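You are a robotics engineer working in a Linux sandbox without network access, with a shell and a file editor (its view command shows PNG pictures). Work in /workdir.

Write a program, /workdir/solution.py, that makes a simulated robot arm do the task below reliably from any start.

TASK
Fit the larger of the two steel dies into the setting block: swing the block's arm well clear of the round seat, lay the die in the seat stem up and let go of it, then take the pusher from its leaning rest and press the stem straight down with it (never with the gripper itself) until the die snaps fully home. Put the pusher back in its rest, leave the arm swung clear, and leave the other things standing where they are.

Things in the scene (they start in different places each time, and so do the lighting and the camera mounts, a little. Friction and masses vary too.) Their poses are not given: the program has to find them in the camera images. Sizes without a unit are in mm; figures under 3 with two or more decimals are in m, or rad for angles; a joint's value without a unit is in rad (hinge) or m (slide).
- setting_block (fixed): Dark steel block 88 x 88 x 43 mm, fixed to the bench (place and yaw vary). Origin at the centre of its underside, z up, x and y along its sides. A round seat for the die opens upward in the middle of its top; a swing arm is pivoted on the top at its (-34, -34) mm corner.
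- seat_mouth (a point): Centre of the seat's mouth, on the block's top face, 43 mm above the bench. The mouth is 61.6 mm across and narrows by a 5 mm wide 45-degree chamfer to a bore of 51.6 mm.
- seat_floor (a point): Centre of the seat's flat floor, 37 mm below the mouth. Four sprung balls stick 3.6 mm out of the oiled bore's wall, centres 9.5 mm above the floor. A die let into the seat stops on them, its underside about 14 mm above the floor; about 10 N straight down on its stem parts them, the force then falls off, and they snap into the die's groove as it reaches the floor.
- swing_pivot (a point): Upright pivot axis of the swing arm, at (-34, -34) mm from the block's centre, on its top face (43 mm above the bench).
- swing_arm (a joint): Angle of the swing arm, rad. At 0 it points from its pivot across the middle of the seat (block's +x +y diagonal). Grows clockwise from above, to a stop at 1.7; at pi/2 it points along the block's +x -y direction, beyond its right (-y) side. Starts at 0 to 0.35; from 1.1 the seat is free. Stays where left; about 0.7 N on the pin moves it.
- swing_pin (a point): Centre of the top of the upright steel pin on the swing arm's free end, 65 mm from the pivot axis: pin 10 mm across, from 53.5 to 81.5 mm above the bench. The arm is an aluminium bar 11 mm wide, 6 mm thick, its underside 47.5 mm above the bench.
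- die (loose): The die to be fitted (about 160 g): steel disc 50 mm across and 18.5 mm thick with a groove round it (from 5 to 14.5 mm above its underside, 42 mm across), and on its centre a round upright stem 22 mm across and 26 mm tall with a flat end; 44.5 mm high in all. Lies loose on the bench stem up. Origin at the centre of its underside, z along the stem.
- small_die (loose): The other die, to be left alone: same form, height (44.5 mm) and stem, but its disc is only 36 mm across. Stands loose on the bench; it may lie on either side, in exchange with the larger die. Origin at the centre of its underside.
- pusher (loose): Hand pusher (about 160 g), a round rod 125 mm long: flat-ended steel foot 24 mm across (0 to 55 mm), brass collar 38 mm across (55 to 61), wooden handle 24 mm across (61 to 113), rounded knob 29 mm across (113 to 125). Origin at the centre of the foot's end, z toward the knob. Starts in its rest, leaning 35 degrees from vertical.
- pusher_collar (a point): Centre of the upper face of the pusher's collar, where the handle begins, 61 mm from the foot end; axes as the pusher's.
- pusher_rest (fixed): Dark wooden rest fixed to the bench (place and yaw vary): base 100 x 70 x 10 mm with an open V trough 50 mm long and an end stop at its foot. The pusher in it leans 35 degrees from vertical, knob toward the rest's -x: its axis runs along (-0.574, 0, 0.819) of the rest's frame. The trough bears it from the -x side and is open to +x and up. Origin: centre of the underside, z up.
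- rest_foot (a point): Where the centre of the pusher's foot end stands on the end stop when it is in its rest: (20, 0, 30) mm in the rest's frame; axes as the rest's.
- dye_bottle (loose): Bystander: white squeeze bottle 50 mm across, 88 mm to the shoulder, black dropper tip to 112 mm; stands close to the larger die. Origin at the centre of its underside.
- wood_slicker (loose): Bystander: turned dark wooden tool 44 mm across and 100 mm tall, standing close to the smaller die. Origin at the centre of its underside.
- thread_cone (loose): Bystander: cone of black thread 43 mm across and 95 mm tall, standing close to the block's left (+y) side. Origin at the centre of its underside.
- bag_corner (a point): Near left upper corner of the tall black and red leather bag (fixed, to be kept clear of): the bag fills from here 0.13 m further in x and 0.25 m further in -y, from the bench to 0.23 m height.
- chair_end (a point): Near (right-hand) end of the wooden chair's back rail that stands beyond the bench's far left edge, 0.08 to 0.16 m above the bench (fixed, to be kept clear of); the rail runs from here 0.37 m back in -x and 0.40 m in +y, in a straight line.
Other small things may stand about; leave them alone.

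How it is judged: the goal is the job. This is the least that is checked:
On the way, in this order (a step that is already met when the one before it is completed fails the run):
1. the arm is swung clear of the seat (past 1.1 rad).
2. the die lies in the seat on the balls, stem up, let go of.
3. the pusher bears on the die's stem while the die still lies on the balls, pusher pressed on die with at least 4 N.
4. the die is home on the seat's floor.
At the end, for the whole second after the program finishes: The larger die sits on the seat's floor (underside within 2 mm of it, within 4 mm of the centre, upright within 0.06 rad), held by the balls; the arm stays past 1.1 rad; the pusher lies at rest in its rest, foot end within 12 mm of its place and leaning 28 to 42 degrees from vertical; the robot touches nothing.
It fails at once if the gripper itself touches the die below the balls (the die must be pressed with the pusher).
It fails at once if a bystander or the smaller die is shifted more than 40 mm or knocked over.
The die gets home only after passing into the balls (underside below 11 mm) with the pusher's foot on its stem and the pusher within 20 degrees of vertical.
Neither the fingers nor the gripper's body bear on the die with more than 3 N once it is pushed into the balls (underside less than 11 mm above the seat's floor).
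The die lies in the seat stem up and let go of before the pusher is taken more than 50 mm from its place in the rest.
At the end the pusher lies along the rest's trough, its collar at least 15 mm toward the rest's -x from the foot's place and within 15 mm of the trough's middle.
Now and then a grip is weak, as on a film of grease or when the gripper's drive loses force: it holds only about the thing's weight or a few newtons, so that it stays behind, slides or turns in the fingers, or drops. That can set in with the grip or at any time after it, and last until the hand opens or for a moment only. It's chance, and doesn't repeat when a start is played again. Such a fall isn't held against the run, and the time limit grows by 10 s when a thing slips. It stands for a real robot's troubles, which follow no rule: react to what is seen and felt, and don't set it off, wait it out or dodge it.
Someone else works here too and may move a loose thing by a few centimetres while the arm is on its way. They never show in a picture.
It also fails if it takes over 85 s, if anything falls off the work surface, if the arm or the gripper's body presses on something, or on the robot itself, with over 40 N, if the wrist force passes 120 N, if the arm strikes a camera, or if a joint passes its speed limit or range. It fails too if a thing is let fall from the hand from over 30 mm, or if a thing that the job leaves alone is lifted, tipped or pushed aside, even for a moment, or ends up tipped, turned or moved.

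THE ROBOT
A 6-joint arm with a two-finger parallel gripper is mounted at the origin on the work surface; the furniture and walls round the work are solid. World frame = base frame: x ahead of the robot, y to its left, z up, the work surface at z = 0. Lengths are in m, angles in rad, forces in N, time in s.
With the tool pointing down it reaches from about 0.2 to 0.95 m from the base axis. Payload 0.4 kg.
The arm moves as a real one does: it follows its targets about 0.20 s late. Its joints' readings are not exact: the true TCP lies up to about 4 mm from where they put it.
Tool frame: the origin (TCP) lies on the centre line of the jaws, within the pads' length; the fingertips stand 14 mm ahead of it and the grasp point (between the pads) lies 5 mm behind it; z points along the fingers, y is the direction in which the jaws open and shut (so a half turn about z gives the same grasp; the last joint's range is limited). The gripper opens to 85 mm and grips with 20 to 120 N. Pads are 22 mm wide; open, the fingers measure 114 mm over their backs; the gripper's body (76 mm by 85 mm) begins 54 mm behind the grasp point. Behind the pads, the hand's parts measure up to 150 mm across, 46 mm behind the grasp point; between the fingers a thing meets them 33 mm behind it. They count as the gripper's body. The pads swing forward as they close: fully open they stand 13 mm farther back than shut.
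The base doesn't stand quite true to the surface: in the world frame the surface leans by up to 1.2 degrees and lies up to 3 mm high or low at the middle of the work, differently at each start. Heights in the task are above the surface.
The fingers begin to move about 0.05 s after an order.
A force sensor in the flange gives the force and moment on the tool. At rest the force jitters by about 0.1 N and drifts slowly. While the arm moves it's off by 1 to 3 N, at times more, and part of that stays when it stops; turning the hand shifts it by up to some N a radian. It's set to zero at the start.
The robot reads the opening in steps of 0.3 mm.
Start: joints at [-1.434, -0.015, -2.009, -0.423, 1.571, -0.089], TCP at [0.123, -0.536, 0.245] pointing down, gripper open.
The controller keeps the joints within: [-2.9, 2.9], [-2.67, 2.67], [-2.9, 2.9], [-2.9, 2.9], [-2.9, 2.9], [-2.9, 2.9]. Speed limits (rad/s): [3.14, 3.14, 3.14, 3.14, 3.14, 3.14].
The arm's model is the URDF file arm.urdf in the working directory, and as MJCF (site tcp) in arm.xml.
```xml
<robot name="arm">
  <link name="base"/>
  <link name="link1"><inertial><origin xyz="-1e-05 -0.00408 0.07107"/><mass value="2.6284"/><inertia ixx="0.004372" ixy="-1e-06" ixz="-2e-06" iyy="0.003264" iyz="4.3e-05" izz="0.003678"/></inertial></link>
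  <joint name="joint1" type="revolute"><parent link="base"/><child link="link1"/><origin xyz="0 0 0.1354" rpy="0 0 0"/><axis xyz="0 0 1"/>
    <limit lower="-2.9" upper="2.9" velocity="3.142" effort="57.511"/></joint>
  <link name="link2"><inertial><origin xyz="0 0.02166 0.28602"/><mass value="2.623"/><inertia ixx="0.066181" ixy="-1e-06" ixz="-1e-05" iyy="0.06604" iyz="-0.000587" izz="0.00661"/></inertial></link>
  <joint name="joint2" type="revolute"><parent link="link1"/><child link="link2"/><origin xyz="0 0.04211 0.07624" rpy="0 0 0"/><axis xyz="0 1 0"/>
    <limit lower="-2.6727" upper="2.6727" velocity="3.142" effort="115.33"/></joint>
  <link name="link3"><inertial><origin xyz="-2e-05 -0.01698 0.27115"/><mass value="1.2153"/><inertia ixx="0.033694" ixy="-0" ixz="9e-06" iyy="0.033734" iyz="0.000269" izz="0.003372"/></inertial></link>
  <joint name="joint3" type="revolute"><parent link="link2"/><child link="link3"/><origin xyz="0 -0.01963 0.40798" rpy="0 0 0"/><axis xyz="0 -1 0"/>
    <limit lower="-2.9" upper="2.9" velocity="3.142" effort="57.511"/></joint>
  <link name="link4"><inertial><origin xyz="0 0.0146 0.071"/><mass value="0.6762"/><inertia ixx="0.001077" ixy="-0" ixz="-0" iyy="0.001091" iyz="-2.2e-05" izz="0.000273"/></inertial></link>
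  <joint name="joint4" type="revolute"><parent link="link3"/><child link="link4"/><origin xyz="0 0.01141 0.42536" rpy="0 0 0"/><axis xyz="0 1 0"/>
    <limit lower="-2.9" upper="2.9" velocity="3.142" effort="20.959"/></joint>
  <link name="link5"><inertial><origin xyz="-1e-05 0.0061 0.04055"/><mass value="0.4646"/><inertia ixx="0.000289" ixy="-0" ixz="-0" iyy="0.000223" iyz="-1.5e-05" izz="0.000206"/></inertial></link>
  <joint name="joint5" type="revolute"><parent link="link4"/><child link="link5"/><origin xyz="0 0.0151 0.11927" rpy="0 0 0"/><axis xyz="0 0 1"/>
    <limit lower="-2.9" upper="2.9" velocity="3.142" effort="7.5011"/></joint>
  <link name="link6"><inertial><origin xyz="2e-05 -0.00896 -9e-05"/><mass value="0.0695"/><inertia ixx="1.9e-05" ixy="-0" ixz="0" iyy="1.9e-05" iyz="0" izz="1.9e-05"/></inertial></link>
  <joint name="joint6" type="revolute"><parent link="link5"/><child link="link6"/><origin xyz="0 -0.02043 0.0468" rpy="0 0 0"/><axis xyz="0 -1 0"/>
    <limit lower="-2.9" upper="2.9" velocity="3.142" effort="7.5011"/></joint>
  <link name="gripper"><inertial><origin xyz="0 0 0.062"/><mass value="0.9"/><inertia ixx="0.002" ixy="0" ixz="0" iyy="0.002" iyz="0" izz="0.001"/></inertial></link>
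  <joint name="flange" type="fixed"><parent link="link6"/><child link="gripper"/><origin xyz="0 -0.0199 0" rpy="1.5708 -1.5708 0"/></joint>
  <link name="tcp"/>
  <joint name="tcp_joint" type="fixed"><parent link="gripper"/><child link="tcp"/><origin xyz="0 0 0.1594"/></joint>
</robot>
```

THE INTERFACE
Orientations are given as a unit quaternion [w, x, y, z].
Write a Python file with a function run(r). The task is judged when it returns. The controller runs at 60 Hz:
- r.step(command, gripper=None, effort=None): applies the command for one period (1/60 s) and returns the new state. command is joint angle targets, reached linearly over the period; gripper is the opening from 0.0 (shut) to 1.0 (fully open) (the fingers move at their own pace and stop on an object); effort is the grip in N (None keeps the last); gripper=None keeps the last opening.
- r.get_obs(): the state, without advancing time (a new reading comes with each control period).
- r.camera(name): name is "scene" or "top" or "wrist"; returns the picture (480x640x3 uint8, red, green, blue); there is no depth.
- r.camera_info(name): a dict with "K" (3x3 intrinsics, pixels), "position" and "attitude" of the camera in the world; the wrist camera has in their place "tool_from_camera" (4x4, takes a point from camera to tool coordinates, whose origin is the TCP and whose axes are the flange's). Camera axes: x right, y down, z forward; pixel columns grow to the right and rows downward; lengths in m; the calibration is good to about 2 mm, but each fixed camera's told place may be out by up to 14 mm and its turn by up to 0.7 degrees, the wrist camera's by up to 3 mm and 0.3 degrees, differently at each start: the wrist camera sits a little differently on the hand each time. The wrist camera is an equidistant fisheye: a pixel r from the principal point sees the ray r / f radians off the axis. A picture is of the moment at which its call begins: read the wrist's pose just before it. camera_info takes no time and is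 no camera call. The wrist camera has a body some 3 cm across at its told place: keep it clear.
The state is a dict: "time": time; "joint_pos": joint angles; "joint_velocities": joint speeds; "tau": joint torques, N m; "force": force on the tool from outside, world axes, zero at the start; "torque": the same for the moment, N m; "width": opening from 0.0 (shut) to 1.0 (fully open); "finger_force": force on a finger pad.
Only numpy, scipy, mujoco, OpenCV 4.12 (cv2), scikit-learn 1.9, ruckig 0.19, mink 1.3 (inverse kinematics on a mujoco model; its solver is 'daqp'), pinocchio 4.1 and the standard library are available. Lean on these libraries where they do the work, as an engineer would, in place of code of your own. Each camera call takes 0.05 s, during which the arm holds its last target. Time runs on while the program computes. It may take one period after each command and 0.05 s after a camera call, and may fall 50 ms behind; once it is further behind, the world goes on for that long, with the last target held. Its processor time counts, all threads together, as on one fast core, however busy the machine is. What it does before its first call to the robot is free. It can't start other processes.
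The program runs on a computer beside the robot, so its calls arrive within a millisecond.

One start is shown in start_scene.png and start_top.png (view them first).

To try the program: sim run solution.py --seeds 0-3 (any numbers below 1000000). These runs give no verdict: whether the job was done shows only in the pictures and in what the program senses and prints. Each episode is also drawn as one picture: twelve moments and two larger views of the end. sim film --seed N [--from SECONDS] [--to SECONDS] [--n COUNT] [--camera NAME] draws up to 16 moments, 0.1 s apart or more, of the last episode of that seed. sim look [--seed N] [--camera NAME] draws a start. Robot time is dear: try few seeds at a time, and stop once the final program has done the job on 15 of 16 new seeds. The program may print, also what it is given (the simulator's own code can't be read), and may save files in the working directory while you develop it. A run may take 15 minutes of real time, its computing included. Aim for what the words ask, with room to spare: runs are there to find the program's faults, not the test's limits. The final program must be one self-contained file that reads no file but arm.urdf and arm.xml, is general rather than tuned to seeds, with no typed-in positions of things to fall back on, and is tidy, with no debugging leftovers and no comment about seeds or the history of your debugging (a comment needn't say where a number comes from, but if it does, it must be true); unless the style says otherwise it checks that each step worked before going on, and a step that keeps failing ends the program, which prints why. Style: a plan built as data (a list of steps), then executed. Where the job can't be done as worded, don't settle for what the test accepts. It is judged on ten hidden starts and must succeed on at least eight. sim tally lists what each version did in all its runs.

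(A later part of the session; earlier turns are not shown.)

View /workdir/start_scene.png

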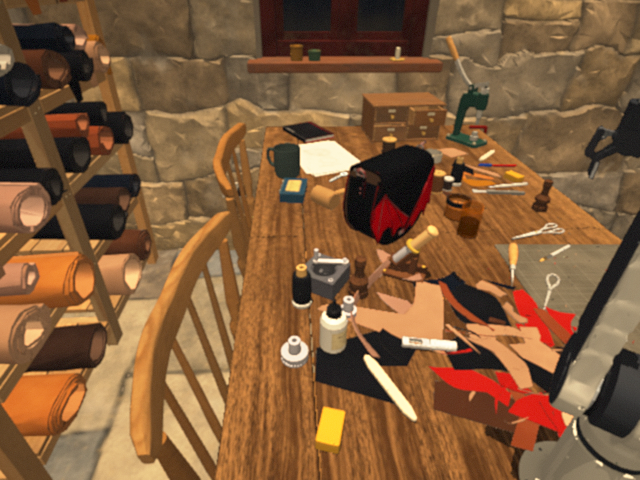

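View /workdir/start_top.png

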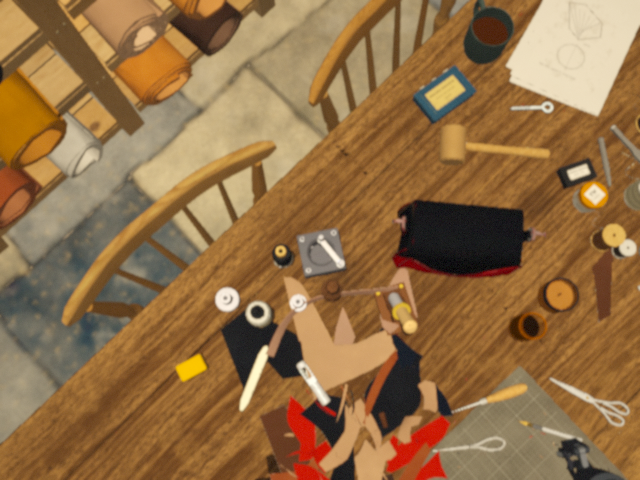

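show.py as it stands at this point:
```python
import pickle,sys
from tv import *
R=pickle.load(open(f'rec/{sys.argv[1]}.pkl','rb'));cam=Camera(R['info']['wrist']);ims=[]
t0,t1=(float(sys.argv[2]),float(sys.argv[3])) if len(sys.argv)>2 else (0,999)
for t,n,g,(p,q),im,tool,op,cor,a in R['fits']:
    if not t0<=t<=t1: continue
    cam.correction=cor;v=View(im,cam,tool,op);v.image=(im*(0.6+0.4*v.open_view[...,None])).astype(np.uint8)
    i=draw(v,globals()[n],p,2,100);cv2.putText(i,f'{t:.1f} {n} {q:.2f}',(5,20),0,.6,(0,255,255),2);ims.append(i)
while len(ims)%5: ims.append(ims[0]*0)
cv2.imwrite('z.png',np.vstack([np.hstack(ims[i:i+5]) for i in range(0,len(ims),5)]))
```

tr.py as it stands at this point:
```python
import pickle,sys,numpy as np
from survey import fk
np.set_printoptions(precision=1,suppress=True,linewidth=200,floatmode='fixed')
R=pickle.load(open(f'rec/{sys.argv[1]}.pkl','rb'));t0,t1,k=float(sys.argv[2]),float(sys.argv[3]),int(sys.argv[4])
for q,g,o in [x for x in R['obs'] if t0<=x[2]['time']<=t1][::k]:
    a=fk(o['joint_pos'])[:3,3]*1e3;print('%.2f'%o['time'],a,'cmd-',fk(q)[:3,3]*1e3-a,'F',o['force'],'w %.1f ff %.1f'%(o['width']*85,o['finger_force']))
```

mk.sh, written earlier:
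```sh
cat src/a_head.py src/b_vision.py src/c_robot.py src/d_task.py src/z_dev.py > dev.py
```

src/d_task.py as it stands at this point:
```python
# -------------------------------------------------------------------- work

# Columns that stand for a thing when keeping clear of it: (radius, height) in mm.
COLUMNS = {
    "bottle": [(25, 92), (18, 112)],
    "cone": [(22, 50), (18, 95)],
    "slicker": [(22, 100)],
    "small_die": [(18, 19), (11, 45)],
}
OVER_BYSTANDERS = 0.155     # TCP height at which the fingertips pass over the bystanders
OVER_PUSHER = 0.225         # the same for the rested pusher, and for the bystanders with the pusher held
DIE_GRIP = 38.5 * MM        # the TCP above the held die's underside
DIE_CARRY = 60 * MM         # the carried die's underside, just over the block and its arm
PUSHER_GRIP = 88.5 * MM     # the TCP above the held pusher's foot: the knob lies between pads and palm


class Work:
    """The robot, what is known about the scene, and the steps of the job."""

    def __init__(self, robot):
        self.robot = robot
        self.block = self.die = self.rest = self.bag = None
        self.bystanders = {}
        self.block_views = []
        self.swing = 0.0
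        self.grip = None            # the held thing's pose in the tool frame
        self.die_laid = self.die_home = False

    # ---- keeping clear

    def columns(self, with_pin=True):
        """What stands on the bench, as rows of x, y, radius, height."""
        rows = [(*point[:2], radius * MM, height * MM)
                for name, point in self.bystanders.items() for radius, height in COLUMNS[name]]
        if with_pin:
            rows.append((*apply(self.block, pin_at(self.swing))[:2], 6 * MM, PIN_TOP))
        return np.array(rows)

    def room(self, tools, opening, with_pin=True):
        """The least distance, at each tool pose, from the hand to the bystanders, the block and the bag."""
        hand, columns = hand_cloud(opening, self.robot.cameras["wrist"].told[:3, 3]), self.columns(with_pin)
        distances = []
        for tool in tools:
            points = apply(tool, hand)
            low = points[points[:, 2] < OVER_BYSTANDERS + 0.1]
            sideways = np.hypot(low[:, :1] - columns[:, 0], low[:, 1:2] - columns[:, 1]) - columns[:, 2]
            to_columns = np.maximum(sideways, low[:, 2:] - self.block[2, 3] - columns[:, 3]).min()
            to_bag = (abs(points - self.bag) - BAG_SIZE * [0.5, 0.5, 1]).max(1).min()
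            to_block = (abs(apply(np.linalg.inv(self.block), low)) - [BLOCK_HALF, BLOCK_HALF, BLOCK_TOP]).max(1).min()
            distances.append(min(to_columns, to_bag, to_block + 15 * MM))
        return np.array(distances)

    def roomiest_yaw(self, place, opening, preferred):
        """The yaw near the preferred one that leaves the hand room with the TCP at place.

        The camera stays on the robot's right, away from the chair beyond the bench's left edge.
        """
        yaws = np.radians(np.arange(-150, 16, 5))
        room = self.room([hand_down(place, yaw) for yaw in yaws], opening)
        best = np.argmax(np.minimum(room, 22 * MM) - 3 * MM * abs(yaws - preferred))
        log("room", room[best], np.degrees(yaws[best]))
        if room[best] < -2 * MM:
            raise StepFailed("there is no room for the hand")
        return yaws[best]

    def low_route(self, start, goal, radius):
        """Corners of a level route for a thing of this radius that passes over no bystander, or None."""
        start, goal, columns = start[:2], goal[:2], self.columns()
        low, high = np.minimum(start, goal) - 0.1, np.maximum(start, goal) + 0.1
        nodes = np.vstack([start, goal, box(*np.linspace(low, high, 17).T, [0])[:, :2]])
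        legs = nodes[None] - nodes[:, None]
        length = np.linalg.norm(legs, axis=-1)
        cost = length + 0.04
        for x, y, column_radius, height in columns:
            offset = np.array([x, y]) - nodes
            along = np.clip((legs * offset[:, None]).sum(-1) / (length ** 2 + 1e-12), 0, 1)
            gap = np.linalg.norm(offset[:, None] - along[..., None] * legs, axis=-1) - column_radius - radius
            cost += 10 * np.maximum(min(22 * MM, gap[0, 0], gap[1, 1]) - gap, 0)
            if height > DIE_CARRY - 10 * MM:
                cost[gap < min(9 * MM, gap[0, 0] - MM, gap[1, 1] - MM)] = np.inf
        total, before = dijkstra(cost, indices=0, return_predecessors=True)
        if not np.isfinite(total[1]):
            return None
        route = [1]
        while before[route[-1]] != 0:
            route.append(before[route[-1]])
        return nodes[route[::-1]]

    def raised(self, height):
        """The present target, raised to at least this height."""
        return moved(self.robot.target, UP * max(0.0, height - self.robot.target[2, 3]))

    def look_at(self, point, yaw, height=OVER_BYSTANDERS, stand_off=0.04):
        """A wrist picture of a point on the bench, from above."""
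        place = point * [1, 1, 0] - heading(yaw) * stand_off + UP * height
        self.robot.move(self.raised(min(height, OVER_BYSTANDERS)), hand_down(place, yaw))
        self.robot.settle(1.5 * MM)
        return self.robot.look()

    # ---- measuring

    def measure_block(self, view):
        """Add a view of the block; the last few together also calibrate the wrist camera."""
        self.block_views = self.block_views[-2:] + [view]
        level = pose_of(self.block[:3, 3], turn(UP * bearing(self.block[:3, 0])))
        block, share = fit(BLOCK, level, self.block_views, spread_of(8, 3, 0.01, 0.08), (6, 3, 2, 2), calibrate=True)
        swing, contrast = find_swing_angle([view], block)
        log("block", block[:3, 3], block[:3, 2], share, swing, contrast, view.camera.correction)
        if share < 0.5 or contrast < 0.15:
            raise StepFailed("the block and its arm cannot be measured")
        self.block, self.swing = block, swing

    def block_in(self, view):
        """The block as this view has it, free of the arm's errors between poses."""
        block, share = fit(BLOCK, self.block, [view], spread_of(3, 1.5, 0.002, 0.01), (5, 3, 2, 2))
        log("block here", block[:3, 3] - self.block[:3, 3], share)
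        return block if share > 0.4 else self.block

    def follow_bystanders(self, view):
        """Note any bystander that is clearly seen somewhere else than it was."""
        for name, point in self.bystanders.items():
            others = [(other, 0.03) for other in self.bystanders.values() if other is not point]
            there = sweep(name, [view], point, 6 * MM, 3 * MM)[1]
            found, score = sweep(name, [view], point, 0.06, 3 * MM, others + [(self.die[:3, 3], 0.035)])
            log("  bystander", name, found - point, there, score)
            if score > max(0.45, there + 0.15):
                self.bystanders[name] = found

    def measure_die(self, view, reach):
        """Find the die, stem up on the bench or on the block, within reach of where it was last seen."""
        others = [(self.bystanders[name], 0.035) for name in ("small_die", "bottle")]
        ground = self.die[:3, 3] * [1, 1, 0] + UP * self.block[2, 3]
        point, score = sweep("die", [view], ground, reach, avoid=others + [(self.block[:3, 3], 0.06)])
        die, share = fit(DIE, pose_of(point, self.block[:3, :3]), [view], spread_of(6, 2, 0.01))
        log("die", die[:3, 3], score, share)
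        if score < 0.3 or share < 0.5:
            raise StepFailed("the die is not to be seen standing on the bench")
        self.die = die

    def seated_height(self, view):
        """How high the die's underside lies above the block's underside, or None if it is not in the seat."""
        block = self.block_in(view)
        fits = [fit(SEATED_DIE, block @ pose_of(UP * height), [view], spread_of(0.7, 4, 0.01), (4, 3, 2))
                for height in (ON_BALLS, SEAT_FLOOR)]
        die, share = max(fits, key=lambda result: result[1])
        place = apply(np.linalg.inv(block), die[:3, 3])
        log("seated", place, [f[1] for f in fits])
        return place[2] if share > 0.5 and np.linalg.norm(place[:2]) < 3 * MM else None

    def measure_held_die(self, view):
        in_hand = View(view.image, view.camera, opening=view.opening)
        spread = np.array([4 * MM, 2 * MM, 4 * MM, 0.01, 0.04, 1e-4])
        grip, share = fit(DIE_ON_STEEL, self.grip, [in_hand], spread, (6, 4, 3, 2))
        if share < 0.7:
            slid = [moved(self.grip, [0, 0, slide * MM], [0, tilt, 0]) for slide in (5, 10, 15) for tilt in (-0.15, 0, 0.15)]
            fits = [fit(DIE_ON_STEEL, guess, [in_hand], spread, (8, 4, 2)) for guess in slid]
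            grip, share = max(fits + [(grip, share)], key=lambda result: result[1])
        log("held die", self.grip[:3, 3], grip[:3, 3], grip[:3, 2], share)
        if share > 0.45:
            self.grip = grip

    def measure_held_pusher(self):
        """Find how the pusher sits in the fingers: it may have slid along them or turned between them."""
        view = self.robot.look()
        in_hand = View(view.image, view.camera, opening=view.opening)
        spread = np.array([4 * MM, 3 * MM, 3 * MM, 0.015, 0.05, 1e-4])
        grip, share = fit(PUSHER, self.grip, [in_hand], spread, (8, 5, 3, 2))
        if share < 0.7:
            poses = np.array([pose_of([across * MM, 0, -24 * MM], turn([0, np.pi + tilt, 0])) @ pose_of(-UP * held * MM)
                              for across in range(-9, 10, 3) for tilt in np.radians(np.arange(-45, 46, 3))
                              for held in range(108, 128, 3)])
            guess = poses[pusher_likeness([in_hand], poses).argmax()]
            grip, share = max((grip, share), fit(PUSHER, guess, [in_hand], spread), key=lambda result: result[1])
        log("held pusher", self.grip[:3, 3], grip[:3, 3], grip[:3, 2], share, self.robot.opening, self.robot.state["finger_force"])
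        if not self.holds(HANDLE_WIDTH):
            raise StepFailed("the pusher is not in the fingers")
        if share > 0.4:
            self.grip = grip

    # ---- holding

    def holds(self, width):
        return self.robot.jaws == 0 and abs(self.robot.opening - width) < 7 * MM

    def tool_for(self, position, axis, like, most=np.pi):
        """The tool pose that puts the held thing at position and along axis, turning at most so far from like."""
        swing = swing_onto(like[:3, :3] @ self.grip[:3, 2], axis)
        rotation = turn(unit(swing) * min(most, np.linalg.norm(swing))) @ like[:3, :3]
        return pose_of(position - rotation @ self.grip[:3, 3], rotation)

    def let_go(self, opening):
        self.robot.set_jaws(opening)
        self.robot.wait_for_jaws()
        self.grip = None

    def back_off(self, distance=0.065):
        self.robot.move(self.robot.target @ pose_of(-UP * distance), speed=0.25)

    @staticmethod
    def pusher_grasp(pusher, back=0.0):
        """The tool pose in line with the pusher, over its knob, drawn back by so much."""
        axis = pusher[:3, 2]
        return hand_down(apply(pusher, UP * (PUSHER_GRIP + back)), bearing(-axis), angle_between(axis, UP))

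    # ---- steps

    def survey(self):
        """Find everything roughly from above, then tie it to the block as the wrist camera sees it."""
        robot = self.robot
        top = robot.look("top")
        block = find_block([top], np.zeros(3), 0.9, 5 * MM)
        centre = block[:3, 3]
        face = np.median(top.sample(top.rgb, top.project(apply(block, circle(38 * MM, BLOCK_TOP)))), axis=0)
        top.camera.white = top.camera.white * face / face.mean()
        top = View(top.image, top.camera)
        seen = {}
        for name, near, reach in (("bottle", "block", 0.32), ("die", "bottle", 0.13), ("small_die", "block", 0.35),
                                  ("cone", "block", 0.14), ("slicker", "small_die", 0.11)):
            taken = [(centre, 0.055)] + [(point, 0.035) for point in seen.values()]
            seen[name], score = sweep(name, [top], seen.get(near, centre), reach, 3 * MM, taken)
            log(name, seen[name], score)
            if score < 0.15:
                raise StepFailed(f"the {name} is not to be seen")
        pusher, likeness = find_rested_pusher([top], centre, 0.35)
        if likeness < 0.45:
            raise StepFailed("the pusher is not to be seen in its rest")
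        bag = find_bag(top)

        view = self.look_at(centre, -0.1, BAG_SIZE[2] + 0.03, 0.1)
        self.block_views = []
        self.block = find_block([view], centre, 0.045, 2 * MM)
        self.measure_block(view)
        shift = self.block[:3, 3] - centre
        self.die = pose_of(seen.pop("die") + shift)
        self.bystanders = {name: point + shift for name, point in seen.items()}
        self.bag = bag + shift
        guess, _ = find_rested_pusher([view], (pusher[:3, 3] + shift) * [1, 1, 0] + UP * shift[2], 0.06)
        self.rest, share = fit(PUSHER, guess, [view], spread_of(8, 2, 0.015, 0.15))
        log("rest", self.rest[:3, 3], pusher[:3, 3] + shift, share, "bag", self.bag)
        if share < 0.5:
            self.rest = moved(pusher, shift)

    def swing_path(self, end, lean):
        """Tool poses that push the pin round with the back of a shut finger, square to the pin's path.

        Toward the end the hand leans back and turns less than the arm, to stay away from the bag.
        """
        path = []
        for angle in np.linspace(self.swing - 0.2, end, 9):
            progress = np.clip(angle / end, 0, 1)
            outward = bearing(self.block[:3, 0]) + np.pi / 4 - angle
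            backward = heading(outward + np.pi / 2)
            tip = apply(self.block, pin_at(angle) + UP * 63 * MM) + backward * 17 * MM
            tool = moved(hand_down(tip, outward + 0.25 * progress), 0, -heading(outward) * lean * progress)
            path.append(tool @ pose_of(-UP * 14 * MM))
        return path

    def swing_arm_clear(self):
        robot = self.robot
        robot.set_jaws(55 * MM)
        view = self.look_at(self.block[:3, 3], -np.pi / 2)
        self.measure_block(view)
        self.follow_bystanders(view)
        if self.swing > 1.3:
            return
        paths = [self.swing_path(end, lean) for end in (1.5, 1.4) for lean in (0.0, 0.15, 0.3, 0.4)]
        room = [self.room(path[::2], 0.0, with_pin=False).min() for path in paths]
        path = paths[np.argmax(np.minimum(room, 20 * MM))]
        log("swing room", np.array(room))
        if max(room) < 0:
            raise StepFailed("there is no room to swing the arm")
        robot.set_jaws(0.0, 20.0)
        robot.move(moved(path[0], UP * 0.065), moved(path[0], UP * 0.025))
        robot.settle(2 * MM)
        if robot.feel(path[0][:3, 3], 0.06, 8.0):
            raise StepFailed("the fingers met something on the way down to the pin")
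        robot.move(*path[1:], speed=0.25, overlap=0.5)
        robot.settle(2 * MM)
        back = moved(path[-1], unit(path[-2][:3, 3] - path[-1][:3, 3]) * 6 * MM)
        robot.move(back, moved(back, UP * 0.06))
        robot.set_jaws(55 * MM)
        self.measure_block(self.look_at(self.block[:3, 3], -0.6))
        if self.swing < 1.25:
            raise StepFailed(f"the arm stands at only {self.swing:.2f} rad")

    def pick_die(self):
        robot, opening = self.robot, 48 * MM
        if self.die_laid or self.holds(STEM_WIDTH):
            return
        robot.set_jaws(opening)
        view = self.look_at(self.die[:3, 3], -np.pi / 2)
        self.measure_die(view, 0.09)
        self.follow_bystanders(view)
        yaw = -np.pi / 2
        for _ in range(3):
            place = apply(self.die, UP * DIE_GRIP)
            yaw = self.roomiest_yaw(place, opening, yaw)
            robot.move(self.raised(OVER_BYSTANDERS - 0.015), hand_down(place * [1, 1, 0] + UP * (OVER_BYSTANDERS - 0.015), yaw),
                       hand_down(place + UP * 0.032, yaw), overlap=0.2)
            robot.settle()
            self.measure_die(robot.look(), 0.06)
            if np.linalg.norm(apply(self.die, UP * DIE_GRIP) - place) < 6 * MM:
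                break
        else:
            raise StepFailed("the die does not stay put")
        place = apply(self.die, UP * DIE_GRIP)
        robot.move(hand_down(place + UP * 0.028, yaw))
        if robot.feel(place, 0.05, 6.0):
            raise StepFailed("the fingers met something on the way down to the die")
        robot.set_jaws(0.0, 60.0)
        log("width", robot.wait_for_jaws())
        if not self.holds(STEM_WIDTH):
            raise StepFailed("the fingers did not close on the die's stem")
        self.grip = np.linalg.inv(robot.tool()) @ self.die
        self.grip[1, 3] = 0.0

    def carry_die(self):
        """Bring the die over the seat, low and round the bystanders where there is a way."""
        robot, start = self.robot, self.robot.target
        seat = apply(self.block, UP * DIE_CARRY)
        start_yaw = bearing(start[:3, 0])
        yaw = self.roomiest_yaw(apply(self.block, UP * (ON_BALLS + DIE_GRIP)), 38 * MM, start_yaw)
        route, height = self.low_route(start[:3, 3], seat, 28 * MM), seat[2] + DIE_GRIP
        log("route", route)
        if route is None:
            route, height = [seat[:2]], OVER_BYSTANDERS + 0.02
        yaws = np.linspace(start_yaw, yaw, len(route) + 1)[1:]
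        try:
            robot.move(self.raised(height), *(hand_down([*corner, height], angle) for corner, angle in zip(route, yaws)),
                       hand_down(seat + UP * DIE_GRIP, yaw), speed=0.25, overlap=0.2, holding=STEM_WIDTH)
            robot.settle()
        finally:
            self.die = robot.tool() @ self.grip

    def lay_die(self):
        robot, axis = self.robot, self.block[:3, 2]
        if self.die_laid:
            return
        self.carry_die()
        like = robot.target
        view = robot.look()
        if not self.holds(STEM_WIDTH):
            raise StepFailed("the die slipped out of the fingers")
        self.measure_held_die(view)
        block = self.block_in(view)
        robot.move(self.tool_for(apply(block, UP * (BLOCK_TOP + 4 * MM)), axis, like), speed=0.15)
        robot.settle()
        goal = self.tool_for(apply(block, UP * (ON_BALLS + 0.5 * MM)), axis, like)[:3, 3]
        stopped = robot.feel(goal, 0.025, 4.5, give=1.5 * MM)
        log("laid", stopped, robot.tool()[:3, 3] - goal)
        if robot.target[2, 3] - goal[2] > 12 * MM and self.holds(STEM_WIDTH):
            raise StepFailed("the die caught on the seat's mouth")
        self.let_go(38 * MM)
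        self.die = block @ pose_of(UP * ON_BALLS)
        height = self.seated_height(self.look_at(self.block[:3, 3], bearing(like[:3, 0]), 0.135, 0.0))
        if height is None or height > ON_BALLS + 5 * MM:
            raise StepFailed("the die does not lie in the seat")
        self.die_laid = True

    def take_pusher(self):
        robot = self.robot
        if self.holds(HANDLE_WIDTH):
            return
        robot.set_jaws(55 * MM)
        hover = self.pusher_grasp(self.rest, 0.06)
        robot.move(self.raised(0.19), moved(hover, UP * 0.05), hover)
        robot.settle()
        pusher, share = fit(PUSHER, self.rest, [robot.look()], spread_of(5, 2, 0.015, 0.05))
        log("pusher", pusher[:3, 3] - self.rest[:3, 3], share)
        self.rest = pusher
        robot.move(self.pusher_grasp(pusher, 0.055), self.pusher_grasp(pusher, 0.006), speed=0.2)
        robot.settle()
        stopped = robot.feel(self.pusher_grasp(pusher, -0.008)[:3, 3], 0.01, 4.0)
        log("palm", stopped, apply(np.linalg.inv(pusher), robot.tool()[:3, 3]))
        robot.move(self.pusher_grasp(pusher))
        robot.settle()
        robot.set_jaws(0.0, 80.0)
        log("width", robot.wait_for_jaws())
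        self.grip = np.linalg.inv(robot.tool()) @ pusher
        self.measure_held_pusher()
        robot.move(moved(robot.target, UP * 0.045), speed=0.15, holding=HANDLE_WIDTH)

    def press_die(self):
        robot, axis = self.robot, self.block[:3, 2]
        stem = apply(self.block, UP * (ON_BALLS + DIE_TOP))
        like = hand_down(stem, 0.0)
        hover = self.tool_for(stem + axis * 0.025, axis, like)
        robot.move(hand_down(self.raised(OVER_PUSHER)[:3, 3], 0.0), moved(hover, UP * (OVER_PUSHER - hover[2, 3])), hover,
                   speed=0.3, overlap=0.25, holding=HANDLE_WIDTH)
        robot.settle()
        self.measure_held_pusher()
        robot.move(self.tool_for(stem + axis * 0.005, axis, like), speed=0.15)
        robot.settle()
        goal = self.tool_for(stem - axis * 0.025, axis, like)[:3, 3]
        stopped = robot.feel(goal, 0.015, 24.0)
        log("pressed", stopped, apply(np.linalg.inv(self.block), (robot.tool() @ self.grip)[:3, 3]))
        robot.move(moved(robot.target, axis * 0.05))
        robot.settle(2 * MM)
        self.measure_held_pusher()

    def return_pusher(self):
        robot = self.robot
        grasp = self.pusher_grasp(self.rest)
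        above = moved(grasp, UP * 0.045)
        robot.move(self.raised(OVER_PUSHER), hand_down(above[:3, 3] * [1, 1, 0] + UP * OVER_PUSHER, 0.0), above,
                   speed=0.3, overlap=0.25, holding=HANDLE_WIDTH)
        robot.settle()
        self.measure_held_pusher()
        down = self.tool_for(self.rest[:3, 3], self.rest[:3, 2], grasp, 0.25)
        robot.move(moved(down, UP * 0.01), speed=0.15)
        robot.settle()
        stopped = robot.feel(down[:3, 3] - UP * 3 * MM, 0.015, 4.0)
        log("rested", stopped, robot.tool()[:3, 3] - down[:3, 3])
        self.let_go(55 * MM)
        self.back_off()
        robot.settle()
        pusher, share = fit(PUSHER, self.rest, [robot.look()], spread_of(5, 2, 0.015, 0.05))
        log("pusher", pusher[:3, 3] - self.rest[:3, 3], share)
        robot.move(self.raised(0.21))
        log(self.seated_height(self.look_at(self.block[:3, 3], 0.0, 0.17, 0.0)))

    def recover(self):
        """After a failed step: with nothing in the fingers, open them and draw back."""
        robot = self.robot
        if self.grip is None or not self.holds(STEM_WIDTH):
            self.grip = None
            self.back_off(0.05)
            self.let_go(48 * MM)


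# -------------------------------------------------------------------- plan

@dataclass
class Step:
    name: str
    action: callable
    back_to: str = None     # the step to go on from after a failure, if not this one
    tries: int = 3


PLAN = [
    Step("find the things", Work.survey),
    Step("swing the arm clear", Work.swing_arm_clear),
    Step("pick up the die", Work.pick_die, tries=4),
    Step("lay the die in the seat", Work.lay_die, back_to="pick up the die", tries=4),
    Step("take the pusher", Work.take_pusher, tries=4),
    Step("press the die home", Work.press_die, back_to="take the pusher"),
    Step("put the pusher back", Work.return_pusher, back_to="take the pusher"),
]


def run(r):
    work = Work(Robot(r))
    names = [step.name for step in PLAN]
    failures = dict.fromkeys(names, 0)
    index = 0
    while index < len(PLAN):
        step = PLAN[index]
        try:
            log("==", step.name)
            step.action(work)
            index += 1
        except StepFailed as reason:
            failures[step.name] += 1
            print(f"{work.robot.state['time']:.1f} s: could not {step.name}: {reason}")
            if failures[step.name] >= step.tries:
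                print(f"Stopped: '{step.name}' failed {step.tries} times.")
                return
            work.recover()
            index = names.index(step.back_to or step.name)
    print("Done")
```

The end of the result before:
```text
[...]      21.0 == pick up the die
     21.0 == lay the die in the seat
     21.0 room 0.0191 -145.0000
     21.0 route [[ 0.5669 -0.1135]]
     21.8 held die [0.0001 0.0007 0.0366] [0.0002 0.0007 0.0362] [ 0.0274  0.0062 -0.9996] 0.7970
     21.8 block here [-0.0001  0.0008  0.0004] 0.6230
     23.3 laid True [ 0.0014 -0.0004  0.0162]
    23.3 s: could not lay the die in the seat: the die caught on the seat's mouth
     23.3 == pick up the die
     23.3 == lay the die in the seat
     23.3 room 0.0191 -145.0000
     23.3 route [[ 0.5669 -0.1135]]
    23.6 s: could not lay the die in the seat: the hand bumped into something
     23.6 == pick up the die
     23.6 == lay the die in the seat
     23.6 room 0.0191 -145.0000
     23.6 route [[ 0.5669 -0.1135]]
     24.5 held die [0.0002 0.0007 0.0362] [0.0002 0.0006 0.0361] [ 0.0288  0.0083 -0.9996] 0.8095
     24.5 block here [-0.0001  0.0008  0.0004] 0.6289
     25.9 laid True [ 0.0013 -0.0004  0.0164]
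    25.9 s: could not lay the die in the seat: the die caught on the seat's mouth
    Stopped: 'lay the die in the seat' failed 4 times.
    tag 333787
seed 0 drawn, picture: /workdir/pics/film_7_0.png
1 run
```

```bash
cd /workdir; python show.py 333787 14 23; python tr.py 333787 6 10.5 12;python tr.py 333787 15.4 16.2 6; python tr.py 333787 19 22 4
```

View /workdir/z.png

```text
6.01 [574.7 -89.1 146.6] cmd- [ 0.9 -3.6 -1.2] F [-10.9  -4.8   0.3] w 0.0 ff 0.0
6.21 [575.9 -91.3 145.4] cmd- [ 0.5 -2.8 -0.8] F [-12.1  -8.7   0.1] w 0.0 ff 0.0
6.41 [577.3 -92.7 143.8] cmd- [ -0.7  -1.6 -16.8] F [-12.0  -9.3   0.3] w 0.0 ff 0.0
6.61 [578.9 -93.8 125.6] cmd- [ -2.4  -0.5 -21.0] F [-12.0 -10.0  -0.3] w 0.0 ff 0.0
6.81 [577.4 -94.0 108.1] cmd- [-0.8 -0.4 -3.6] F [-11.8 -10.2  -0.5] w 0.0 ff 0.0
7.01 [577.0 -94.3 105.4] cmd- [-0.5 -0.0 -1.9] F [-11.8  -9.7   0.2] w 0.0 ff 0.0
7.21 [577.0 -94.5 101.5] cmd- [ -0.4   0.1 -10.0] F [-11.6  -9.2   0.4] w 0.0 ff 0.0
7.41 [576.6 -94.4  90.5] cmd- [ -0.0   0.0 -11.0] F [-11.7  -9.5   0.4] w 0.0 ff 0.0
7.61 [576.3 -94.3  81.2] cmd- [ 0.3 -0.0 -1.7] F [-11.2  -9.4  -0.4] w 0.0 ff 0.0
7.81 [576.6 -94.4  79.8] cmd- [ 0.6 -0.9 -0.3] F [-10.9  -9.3  -0.3] w 0.0 ff 0.0
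8.01 [576.7 -96.4  78.1] cmd- [ 7.3 -8.7  1.4] F [-12.2  -9.4  -0.1] w 0.0 ff 0.0
8.21 [ 581.8 -105.3   77.1] cmd- [  8.0 -12.5   2.2] F [-14.1  -6.2   0.9] w -0.0 ff 0.6
8.41 [ 587.1 -117.3   76.8] cmd- [  5.6 -13.8   2.5] F [-12.0  -5.3  -0.8] w -0.0 ff 0.5
8.61 [ 590.0 -130.8   76.6] cmd- [  2.9 -14.4   2.6] F [-11.1  -4.8  -2.6] w -0.0 ff 0.5
8.81 [ 590.2 -144.6   76.5] cmd- [ -0.0 -14.6   2.6] F [-9.6 -1.6 -2.0] w -0.0 ff 0.5
9.01 [ 587.5 -158.1   76.3] cmd- [ -2.9 -14.2   2.6] F [-8.7 -0.8 -0.2] w -0.0 ff 0.5
9.21 [ 582.5 -170.5   76.3] cmd- [-2.0 -8.7  2.5] F [-8.0 -0.9 -2.0] w -0.0 ff 0.5
9.41 [ 579.4 -176.9   76.7] cmd- [ 1.1 -2.3  2.1] F [-6.7  0.4 -0.8] w -0.0 ff 0.4
9.61 [ 579.9 -178.6   78.0] cmd- [2.4 2.3 0.8] F [-6.0 -0.2 -0.9] w -0.0 ff 0.3
9.81 [ 581.6 -177.7   79.6] cmd- [ 1.9  3.6 17.9] F [-6.2 -1.7 -1.0] w -0.0 ff 0.0
10.01 [ 582.8 -174.9  100.5] cmd- [ 0.8  0.8 32.6] F [-7.5  0.4 -2.8] w -0.0 ff 0.0
10.21 [ 584.2 -174.9  130.0] cmd- [-0.7  0.8 14.7] F [-7.3 -0.5 -0.9] w 6.0 ff 0.0
10.41 [ 583.3 -174.0  145.5] cmd- [-5.0  8.8  9.5] F [-6.9 -0.5 -0.5] w 35.6 ff 0.0
15.41 [463.7 109.0  40.9] cmd- [-0.0 -0.0 -0.3] F [ 1.8 -0.9  0.6] w 47.9 ff 0.0
15.51 [463.7 109.0  40.8] cmd- [-0.1 -0.0 -0.2] F [ 1.7 -0.9  0.2] w 34.8 ff 0.0
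15.61 [464.0 109.0  41.0] cmd- [-0.3 -0.0 -0.3] F [ 1.7 -1.0  4.5] w 20.3 ff 43.2
15.71 [464.1 109.0  41.1] cmd- [-0.5 -0.0 -0.4] F [ 2.2 -0.4  3.3] w 19.7 ff 60.0
15.81 [464.1 109.0  41.1] cmd- [-0.4 -0.0  2.4] F [ 2.2 -0.8  3.0] w 19.7 ff 60.0
15.91 [463.5 108.9  41.1] cmd- [ 0.2  0.0 12.3] F [ 2.7  0.2 -0.9] w 19.7 ff 59.7
16.01 [461.8 108.7  44.8] cmd- [ 1.8  0.2 23.3] F [ 1.7 -0.1 -1.5] w 19.7 ff 59.6
16.11 [460.4 108.5  54.1] cmd- [ 3.3  0.4 29.4] F [ 1.7 -0.6 -2.0] w 19.7 ff 59.6
19.01 [ 569.7 -113.4  101.4] cmd- [-2.9 -0.1 -0.2] F [ 7.1 -7.6 -2.2] w 19.7 ff 60.8
19.07 [ 568.4 -113.4  101.4] cmd- [-1.5 -0.1 -0.2] F [ 7.6 -7.8 -2.0] w 19.7 ff 60.8
19.14 [ 567.8 -113.1  101.4] cmd- [-0.9 -0.4 -0.2] F [ 7.7 -7.5 -1.6] w 19.7 ff 60.8
19.21 [ 567.6 -112.3  101.3] cmd- [-0.7 -1.2 -0.1] F [ 7.6 -7.1 -1.5] w 19.7 ff 60.8
19.27 [ 567.7 -111.0  101.3] cmd- [-0.9 -2.5 -0.1] F [ 7.9 -5.7 -1.8] w 19.7 ff 60.8
19.34 [ 567.4 -111.8  101.2] cmd- [-0.6 -1.7 -0.0] F [ 7.2 -7.6 -2.4] w 19.7 ff 60.7
19.41 [ 567.3 -112.2  101.2] cmd- [-0.4 -1.3 -0.0] F [ 7.2 -7.4 -2.1] w 19.7 ff 60.7
19.48 [ 567.2 -112.4  101.2] cmd- [-0.3 -1.0 -0.0] F [ 7.3 -7.4 -2.1] w 19.7 ff 60.7
19.59 [ 567.1 -112.8  101.2] cmd- [-0.2 -0.7 -0.3] F [ 7.7 -6.9 -1.8] w 19.7 ff 60.7
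19.66 [ 567.0 -113.0  101.2] cmd- [ 0.0 -0.4 -2.3] F [ 7.6 -6.6 -1.5] w 19.7 ff 60.7
19.73 [ 567.0 -113.1  101.2] cmd- [ 0.3 -0.1 -5.9] F [ 7.6 -6.9 -1.4] w 19.7 ff 60.7
19.79 [ 567.2 -113.5  100.9] cmd- [ 0.5  0.5 -9.4] F [ 7.5 -7.0 -0.7] w 19.7 ff 60.8
19.86 [ 566.7 -113.8   98.1] cmd- [ 1.2  0.9 -9.8] F [ 7.1 -7.8 -1.7] w 19.7 ff 60.8
19.93 [ 566.1 -113.6   94.2] cmd- [ 1.9  0.8 -7.4] F [ 7.3 -7.7 -0.7] w 19.7 ff 60.8
19.99 [ 565.7 -113.3   90.4] cmd- [ 2.3  0.5 -3.7] F [ 7.9 -7.3 -1.3] w 19.7 ff 60.7
20.06 [ 566.0 -113.2   88.2] cmd- [ 2.0  0.3 -1.5] F [ 7.6 -7.0 -2.0] w 19.7 ff 60.7
20.12 [ 566.6 -113.1   87.3] cmd- [ 1.4  0.2 -0.5] F [ 7.4 -7.1 -1.3] w 19.7 ff 60.7
20.19 [ 567.1 -113.1   86.9] cmd- [ 0.9  0.2 -0.2] F [ 7.5 -7.1 -1.1] w 19.7 ff 60.7
20.26 [ 567.5 -113.0   86.8] cmd- [ 0.5  0.1 -0.1] F [ 7.4 -7.1 -1.4] w 19.7 ff 60.7
20.32 [ 567.7 -112.9   86.8] cmd- [ 0.3  0.1 -0.9] F [ 7.4 -7.2 -1.6] w 19.7 ff 60.7
20.39 [ 567.9 -112.9   86.7] cmd- [ 0.1  0.1 -2.5] F [ 7.3 -7.4 -1.1] w 19.7 ff 60.7
20.46 [ 568.1 -112.9   86.2] cmd- [-0.0  0.0 -3.6] F [ 7.3 -7.3 -1.6] w 19.7 ff 60.7
20.52 [ 568.3 -112.9   85.3] cmd- [-0.3  0.1 -4.4] F [ 7.6 -7.8 -1.4] w 19.7 ff 60.7
20.59 [ 568.6 -113.0   84.2] cmd- [-0.6  0.1 -4.9] F [ 8.1 -7.3 -1.6] w 19.7 ff 60.7
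20.66 [ 569.0 -113.1   82.9] cmd- [-1.0  0.2 -5.4] F [ 7.9 -7.4 -2.0] w 19.7 ff 60.7
20.73 [ 569.4 -113.2   81.6] cmd- [-1.3  0.4 -5.8] F [ 7.3 -7.0 -1.9] w 19.7 ff 60.7
20.79 [ 569.7 -113.3   80.3] cmd- [-1.7  0.5 -6.1] F [ 7.4 -7.4 -1.0] w 19.7 ff 60.7
20.86 [ 569.6 -113.3   78.6] cmd- [-1.6  0.4 -6.1] F [ 7.5 -7.7 -0.9] w 19.7 ff 60.7
20.93 [ 569.2 -113.1   76.6] cmd- [-1.2  0.3 -5.7] F [ 6.6 -7.5 -2.2] w 19.7 ff 60.8
20.99 [ 569.2 -113.0   75.2] cmd- [-1.2  0.2  0.5] F [ 5.9 -7.0  0.2] w 19.7 ff 60.8
21.06 [ 568.2 -112.8   72.9] cmd- [-0.2  0.0  4.7] F [ 7.0 -7.7 -2.6] w 19.7 ff 60.7
21.12 [ 568.2 -112.8   73.0] cmd- [-0.2 -0.0  9.4] F [ 7.9 -7.4 -1.2] w 19.7 ff 60.8
21.19 [ 567.4 -112.6   74.0] cmd- [ 0.6 -0.2 15.0] F [ 7.9 -7.4 -1.7] w 19.7 ff 60.7
21.26 [ 566.7 -112.4   77.2] cmd- [ 1.3 -0.4 18.2] F [ 8.5 -7.6 -1.7] w 19.7 ff 60.7
21.32 [ 565.8 -112.1   81.6] cmd- [ 2.2 -0.8 18.2] F [ 7.1 -7.1 -2.8] w 19.7 ff 60.7
21.39 [ 566.4 -112.2   87.9] cmd- [ 1.4 -0.7 13.3] F [ 7.0 -6.8 -2.4] w 19.7 ff 60.7
21.46 [ 567.3 -112.5   93.7] cmd- [-0.3 -0.9  7.5] F [ 6.9 -7.0 -2.3] w 19.7 ff 60.7
21.52 [ 567.9 -112.3   97.7] cmd- [-1.1 -1.2  3.5] F [ 6.4 -6.2 -2.5] w 19.7 ff 60.7
21.59 [ 568.6 -112.8  100.5] cmd- [-1.8 -0.7  0.7] F [ 7.6 -7.2 -2.2] w 19.7 ff 60.7
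21.66 [ 568.6 -113.0  101.7] cmd- [-1.8 -0.5 -0.5] F [ 7.4 -6.8 -2.5] w 19.7 ff 60.7
21.73 [ 568.2 -113.1  101.8] cmd- [-1.3 -0.4 -0.6] F [ 7.6 -7.1 -2.0] w 19.7 ff 60.7
21.79 [ 567.7 -113.2  101.6] cmd- [-0.9 -0.3 -0.4] F [ 7.8 -6.5 -2.0] w 19.7 ff 60.7
21.91 [ 567.3 -113.3  101.4] cmd- [-0.3 -0.1 -0.8] F [ 7.8 -7.0 -1.5] w 19.7 ff 60.7
21.98 [ 567.1 -113.4  101.3] cmd- [ 0.0  0.1 -3.2] F [ 7.6 -6.9 -1.6] w 19.7 ff 60.7
```

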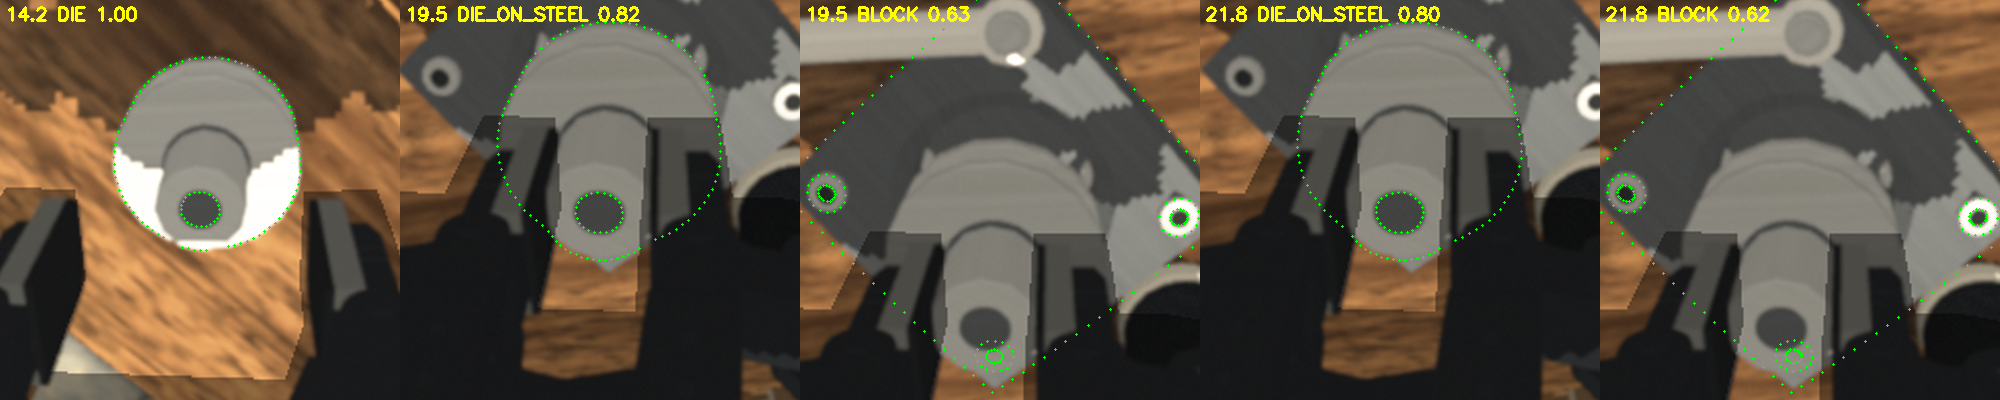

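```bash
cd /workdir; python - <<'E'
s=open('src/d_task.py').read()
i=s.index('    def low_route');j=s.index('    def raised')
s=s[:i]+'''    def route(self, start, goal, radius):
        """A level route for a thing of this radius that keeps away from the bystanders.

        Returns its corners and whether it has room to pass between them low down.
        It goes no farther out than its ends, so it stays well inside the bench's edge.
        """
        start, goal, columns = start[:2], goal[:2], self.columns()
        low, high = np.minimum(start, goal) - 0.1, np.maximum(start, goal) + [0.02, 0.0]
        grid = box(*np.linspace(low, high, 18).T, [0])[:, :2]
        nodes = np.vstack([start, goal, grid[np.linalg.norm(grid, axis=1) < np.linalg.norm(goal)]])
        legs = nodes[None] - nodes[:, None]
        length = np.linalg.norm(legs, axis=-1)
        cost, tight = length + 0.05, np.zeros(length.shape, bool)
        for x, y, column_radius, height in columns:
            offset = np.array([x, y]) - nodes
            along = np.clip((legs * offset[:, None]).sum(-1) / (length ** 2 + 1e-12), 0, 1)
            gap = np.linalg.norm(offset[:, None] - along[..., None] * legs, axis=-1) - column_radius - radius
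            at_ends = min(gap[0, 0], gap[1, 1]) - 0.5 * MM
            if height > DIE_CARRY - 10 * MM:
                cost += 6 * np.maximum(min(25 * MM, at_ends) - gap, 0)
                tight |= gap < min(13 * MM, at_ends)
            else:
                cost += 3 * np.maximum(-gap, 0)
        _, before = dijkstra(cost + 0.1 * tight, indices=0, return_predecessors=True)
        path = [1]
        while path[0] != 0:
            path.insert(0, before[path[0]])
        return nodes[path[1:]], not tight[path[:-1], path[1:]].any()

'''+s[j:]
s=s.replace('''        route, height = self.low_route(start[:3, 3], seat, 28 * MM), seat[2] + DIE_GRIP
        log("route", route)
        if route is None:
            route, height = [seat[:2]], OVER_BYSTANDERS + 0.02
''','''        route, low = self.route(start[:3, 3], seat, 27 * MM)
        height = self.block[2, 3] + DIE_GRIP + (DIE_CARRY if low else 0.13)
        log("route", route.tolist(), low)
''')
s=s.replace('''        goal = self.tool_for(apply(block, UP * (ON_BALLS + 0.5 * MM)), axis, like)[:3, 3]
        stopped = robot.feel(goal, 0.025, 4.5, give=1.5 * MM)
        log("laid", stopped, robot.tool()[:3, 3] - goal)
        if robot.target[2, 3] - goal[2] > 12 * MM and self.holds(STEM_WIDTH):
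            raise StepFailed("the die caught on the seat's mouth")
''','''        goal = self.tool_for(apply(block, UP * (ON_BALLS + 6 * MM)), axis, like)[:3, 3]
        zero = robot.wait(0.1)
        if robot.feel(goal, 0.025, 12.0, give=2 * MM, zero=zero) and robot.target[2, 3] - goal[2] > 3 * MM:
            raise StepFailed("the die caught on the seat's mouth")
        stopped = robot.feel(robot.target[:3, 3] - axis * 8.5 * MM, 0.008, 3.0)
        log("laid", stopped, apply(np.linalg.inv(block), (robot.tool() @ self.grip)[:3, 3]))
''')
s=s.replace('''        spread = np.array([4 * MM, 2 * MM, 4 * MM, 0.01, 0.04, 1e-4])
        grip, share = fit(DIE_ON_STEEL, self.grip, [in_hand], spread, (6, 4, 3, 2))
        if share < 0.7:
''','''        grip, share = fit(DIE_ON_STEEL, self.grip, [in_hand], spread_of(2, 0.5, 0.003), (6, 4, 3, 2))
        if share < 0.7:
            spread = np.array([4 * MM, 2 * MM, 4 * MM, 0.01, 0.04, 1e-4])
''')
s=s.replace('''            there = sweep(name, [view], point, 6 * MM, 3 * MM)[1]
            found, score = sweep(name, [view], point, 0.06, 3 * MM, others + [(self.die[:3, 3], 0.035)])
            log("  bystander", name, found - point, there, score)
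            if score > max(0.45, there + 0.15):
''','''            found, score = sweep(name, [view], point, 0.06, 2.5 * MM, others + [(self.die[:3, 3], 0.035)])
            log("  bystander", name, found - point, score)
            if score > 0.65:
''').replace("Note any bystander that is clearly seen somewhere else than it was.","Bring up to date the places of the bystanders that this view shows clearly.")
s=s.replace('''        self.bag = bag + shift
''','''        self.bag = bag + shift
        self.follow_bystanders(view)
''')
open('src/d_task.py','w').write(s)
E
sh mk.sh; sim run dev.py --seeds 0-1
```

```text
seed 0: ran (50.11 s, 0.16 s of it while the program computed)
  peaks (forces smoothed over 0.04 s; joint_speed as a share of its limit): {'wrist_N': 20.4, 'joint_speed': 0.7}
  printed:
      0.0 == find the things
      0.0 bottle [0.481 0.022 0.   ] 0.9607
      0.0 die [0.475 0.112 0.   ] 0.9825
      0.0 small_die [ 0.454 -0.05   0.   ] 0.9500
      0.0 cone [ 0.592 -0.029  0.   ] 0.8103
      0.0 slicker [ 0.483 -0.123  0.   ] 0.9260
      2.6 block [ 0.5657 -0.1139  0.0018] [ 0.0012 -0.0002  1.    ] 0.9785 0.2700 0.5237 [ 0.      0.      0.0008 -0.      0.0001  0.    ]
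      2.6   bystander bottle [ 0.005  -0.0125  0.    ] 0.7497
      2.6   bystander small_die [ 0.0025 -0.005   0.    ] 0.9080
      2.6   bystander cone [ 0.    -0.005  0.   ] 0.8140
      2.6   bystander slicker [ 0.0025 -0.0025  0.    ] 0.9865
      2.6 rest [ 0.4608 -0.2588  0.0311] [ 0.4625 -0.2503  0.0318] 1.0000 bag [ 0.5444 -0.3734  0.0018]
      2.6 == swing the arm clear
      4.5 block [ 0.5667 -0.1134  0.0025] [ 0.0021 -0.0015  1.    ] 0.9746 0.2900 0.6925 [ 0.0008 -0.0004  0.0003  0.0004  0.0007 -0.    ]
      4.5   bystander bottle [-0.045  -0.0375  0.    ] 0.3782
      4.5   bystander small_die [0. 0. 0.] 0.7958
      4.5   bystander cone [ 0.     -0.0025  0.    ] 0.7574
      4.5   bystander slicker [ 0.     -0.0025  0.    ] 0.9751
      4.5 swing room [0.0001 0.0117 0.0122 0.012  0.0086 0.0124 0.0122 0.012 ]
     11.2 block [ 0.5669 -0.1134  0.0027] [ 0.0004 -0.0018  1.    ] 0.9472 1.3900 1.2140 [ 0.0006 -0.0006  0.0001 -0.0001  0.0013  0.0003]
     11.2 == pick up the die
     12.7 die [0.4644 0.1079 0.0018] 0.4826 1.0000
     12.7   bystander bottle [-0.0025  0.0125  0.    ] 0.7863
     12.7   bystander small_die [0.0025 0.0575 0.    ] 0.2036
     12.7   bystander cone [-0.0025  0.0325  0.    ] 0.1904
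     12.7   bystander slicker [-0.0375  0.0375  0.    ] 0.0000
     12.7 room 0.0218 -90.0000
     14.1 die [0.4637 0.1091 0.0022] 0.7651 1.0000
     15.6 width 0.0197
     15.6 == lay the die in the seat
     15.6 room 0.0188 -145.0000
     15.6 route [[0.40309368260468104, 0.07098221474599803], [0.3899652246767115, -0.023847095135691387], [0.5081213460284371, -0.06177881908836713], [0.566892093596254, -0.11350571489907017]] True
     19.0 held die [-0.0001  0.      0.0389] [-0.0004  0.0005  0.0388] [ 0.0037 -0.0012 -1.    ] 0.8842
     19.0 block here [-0.0001  0.0007  0.0005] 0.6656
     22.5 laid False [ 0.     -0.0001  0.0176]
     23.8 block here [ 0.0001  0.0005 -0.0001] 0.8136
     23.8 seated [-0.0006 -0.0005  0.0175] [1.0, 0.8888888955116272]
     23.8 == take the pusher
     27.7 pusher [-0.0005  0.0007 -0.0023] 0.9192
     30.6 palm False [-0.0001  0.0002  0.0805]
     31.5 width 0.0227
     31.5 held pusher [-0.0007 -0.0005  0.0888] [-0.0004 -0.0001  0.0893] [-0.0026  0.0052 -1.    ] 1.0000 0.0227 78.0146
     32.2 == press the die home
     34.7 held pusher [-0.0004 -0.0001  0.0893] [-0.0006 -0.0001  0.0895] [-0.0081  0.0059 -0.9999] 0.4565 0.0227 78.2716
     37.8 pressed False [0.0072 0.     0.048 ]
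    38.4 s: could not press the die home: the hand bumped into something
     38.4 == take the pusher
     38.4 == press the die home
     39.9 held pusher [-0.0006 -0.0001  0.0895] [0.0003 0.0003 0.0897] [-0.0208  0.0026 -0.9998] 0.6312 0.0230 77.1277
     43.0 pressed False [ 0.0081 -0.0001  0.049 ]
    43.6 s: could not press the die home: the hand bumped into something
     43.6 == take the pusher
     43.6 == press the die home
     45.1 held pusher [0.0003 0.0003 0.0897] [0.0004 0.0004 0.0897] [-0.0235  0.001  -0.9997] 0.5921 0.0227 77.5188
     48.2 pressed False [ 0.0081 -0.0001  0.0489]
    48.8 s: could not press the die home: the hand bumped into something
    Stopped: 'press the die home' failed 3 times.
    tag 333787
seed 1: ran (50.32 s, 0.22 s of it while the program computed)
  peaks (forces smoothed over 0.04 s; joint_speed as a share of its limit): {'wrist_N': 21.77, 'joint_speed': 0.76}
  printed:
      0.0 == find the things
      0.0 bottle [ 0.411 -0.118  0.   ] 0.9021
      0.0 die [ 0.411 -0.037  0.   ] 0.9586
      0.0 small_die [0.426 0.137 0.   ] 0.9340
      0.0 cone [0.522 0.038 0.   ] 0.8084
      0.0 slicker [0.404 0.064 0.   ] 0.9780
      2.8 block [ 0.5594 -0.0634 -0.0001] [0.0017 0.0005 1.    ] 0.9839 0.0900 0.5294 [-0.      0.     -0.0001  0.      0.0001  0.    ]
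      2.8   bystander bottle [0.0025 0.     0.    ] 0.4311
      2.8   bystander small_die [0. 0. 0.] 0.7696
      2.8   bystander cone [0.     0.0025 0.    ] 0.6808
      2.8   bystander slicker [ 0.0025 -0.0025  0.    ] 0.9564
      2.8 rest [ 0.4371 -0.2913  0.0305] [ 0.4424 -0.2868  0.0299] 0.7930 bag [ 0.5494 -0.3709 -0.0001]
      2.8 == swing the arm clear
      4.7 block [ 0.5599 -0.0657 -0.0004] [0.004  0.0044 1.    ] 0.9892 0.1400 0.6606 [ 0.0007  0.0018 -0.0001 -0.0008  0.0003 -0.0001]
      4.7   bystander bottle [ 0.0025 -0.0025  0.    ] 0.3919
      4.7   bystander small_die [0.   0.05 0.  ] 0.0000
      4.7   bystander cone [ 0.0025 -0.01    0.    ] 0.5161
      4.7   bystander slicker [ 0.0075 -0.0175  0.    ] 0.7043
      4.7 swing room [0.0184 0.0184 0.0184 0.0184 0.0184 0.0184 0.0176 0.0166]
     12.3 block [ 0.5599 -0.0655 -0.0006] [0.0056 0.0043 1.    ] 0.9749 1.5200 1.1010 [ 0.0004  0.0019 -0.0001 -0.0001  0.001  -0.0007]
     12.3 == pick up the die
     13.7 die [ 0.4201 -0.0561 -0.0024] 0.9431 0.9616
     13.7   bystander bottle [ 0.0025 -0.0025  0.    ] 0.4958
     13.7   bystander small_die [-0.0025 -0.01    0.    ] 0.3825
     13.7   bystander cone [-0.0025 -0.005   0.    ] 0.6859
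     13.7   bystander slicker [-0.01    0.0125  0.    ] 0.9267
     13.7 room 0.0174 -90.0000
     15.2 die [ 0.4202 -0.0533 -0.0046] 0.6529 0.6912
     16.8 width 0.0200
     16.8 == lay the die in the seat
     16.8 room 0.0189 -90.0000
     16.8 route [[0.5602586029565739, -0.06524532278433418]] True
     18.6 held die [-0.0002  0.      0.039 ] [-0.0002 -0.0005  0.0387] [-0.0001 -0.0063 -1.    ] 0.6842
     18.6 block here [-0.0003  0.0005  0.0009] 0.8251
     22.1 laid False [0.0011 0.0016 0.018 ]
     23.4 block here [-0.0003  0.0004 -0.0005] 0.7907
     23.4 seated [ 0.     -0.0004  0.0169] [0.9336124062538147, 0.9200710654258728]
     23.4 == take the pusher
     26.6 pusher [-0.0004  0.0016 -0.0024] 0.9890
     29.6 palm False [ 0.     -0.      0.0806]
     30.6 width 0.0230
     30.6 held pusher [ 0.     -0.      0.0886] [-0.0002  0.0001  0.0893] [ 0.0005 -0.0007 -1.    ] 1.0000 0.0230 78.0401
     31.3 == press the die home
     34.7 held pusher [-0.0002  0.0001  0.0893] [0.0025 0.0002 0.0883] [-0.0555 -0.0065 -0.9984] 0.4280 0.0230 78.2824
     37.8 pressed False [ 0.0075 -0.001   0.0477]
    38.4 s: could not press the die home: the hand bumped into something
     38.4 == take the pusher
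     38.4 == press the die home
     40.0 held pusher [0.0025 0.0002 0.0883] [0.0017 0.0004 0.0878] [-0.0342 -0.0122 -0.9993] 0.6485 0.0227 78.9066
     43.1 pressed False [ 0.0071 -0.0031  0.0482]
    43.7 s: could not press the die home: the hand bumped into something
     43.7 == take the pusher
     43.7 == press the die home
     45.3 held pusher [0.0017 0.0004 0.0878] [0.0021 0.0007 0.0863] [-0.0394 -0.0123 -0.9991] 0.6187 0.0227 78.9049
     48.5 pressed False [ 0.0083 -0.0035  0.0497]
    49.0 s: could not press the die home: the hand bumped into something
    Stopped: 'press the die home' failed 3 times.
    tag 346725
seed 0 drawn, picture: /workdir/pics/film_9_0.png
seed 1 drawn, picture: /workdir/pics/film_9_1.png
2 run
```

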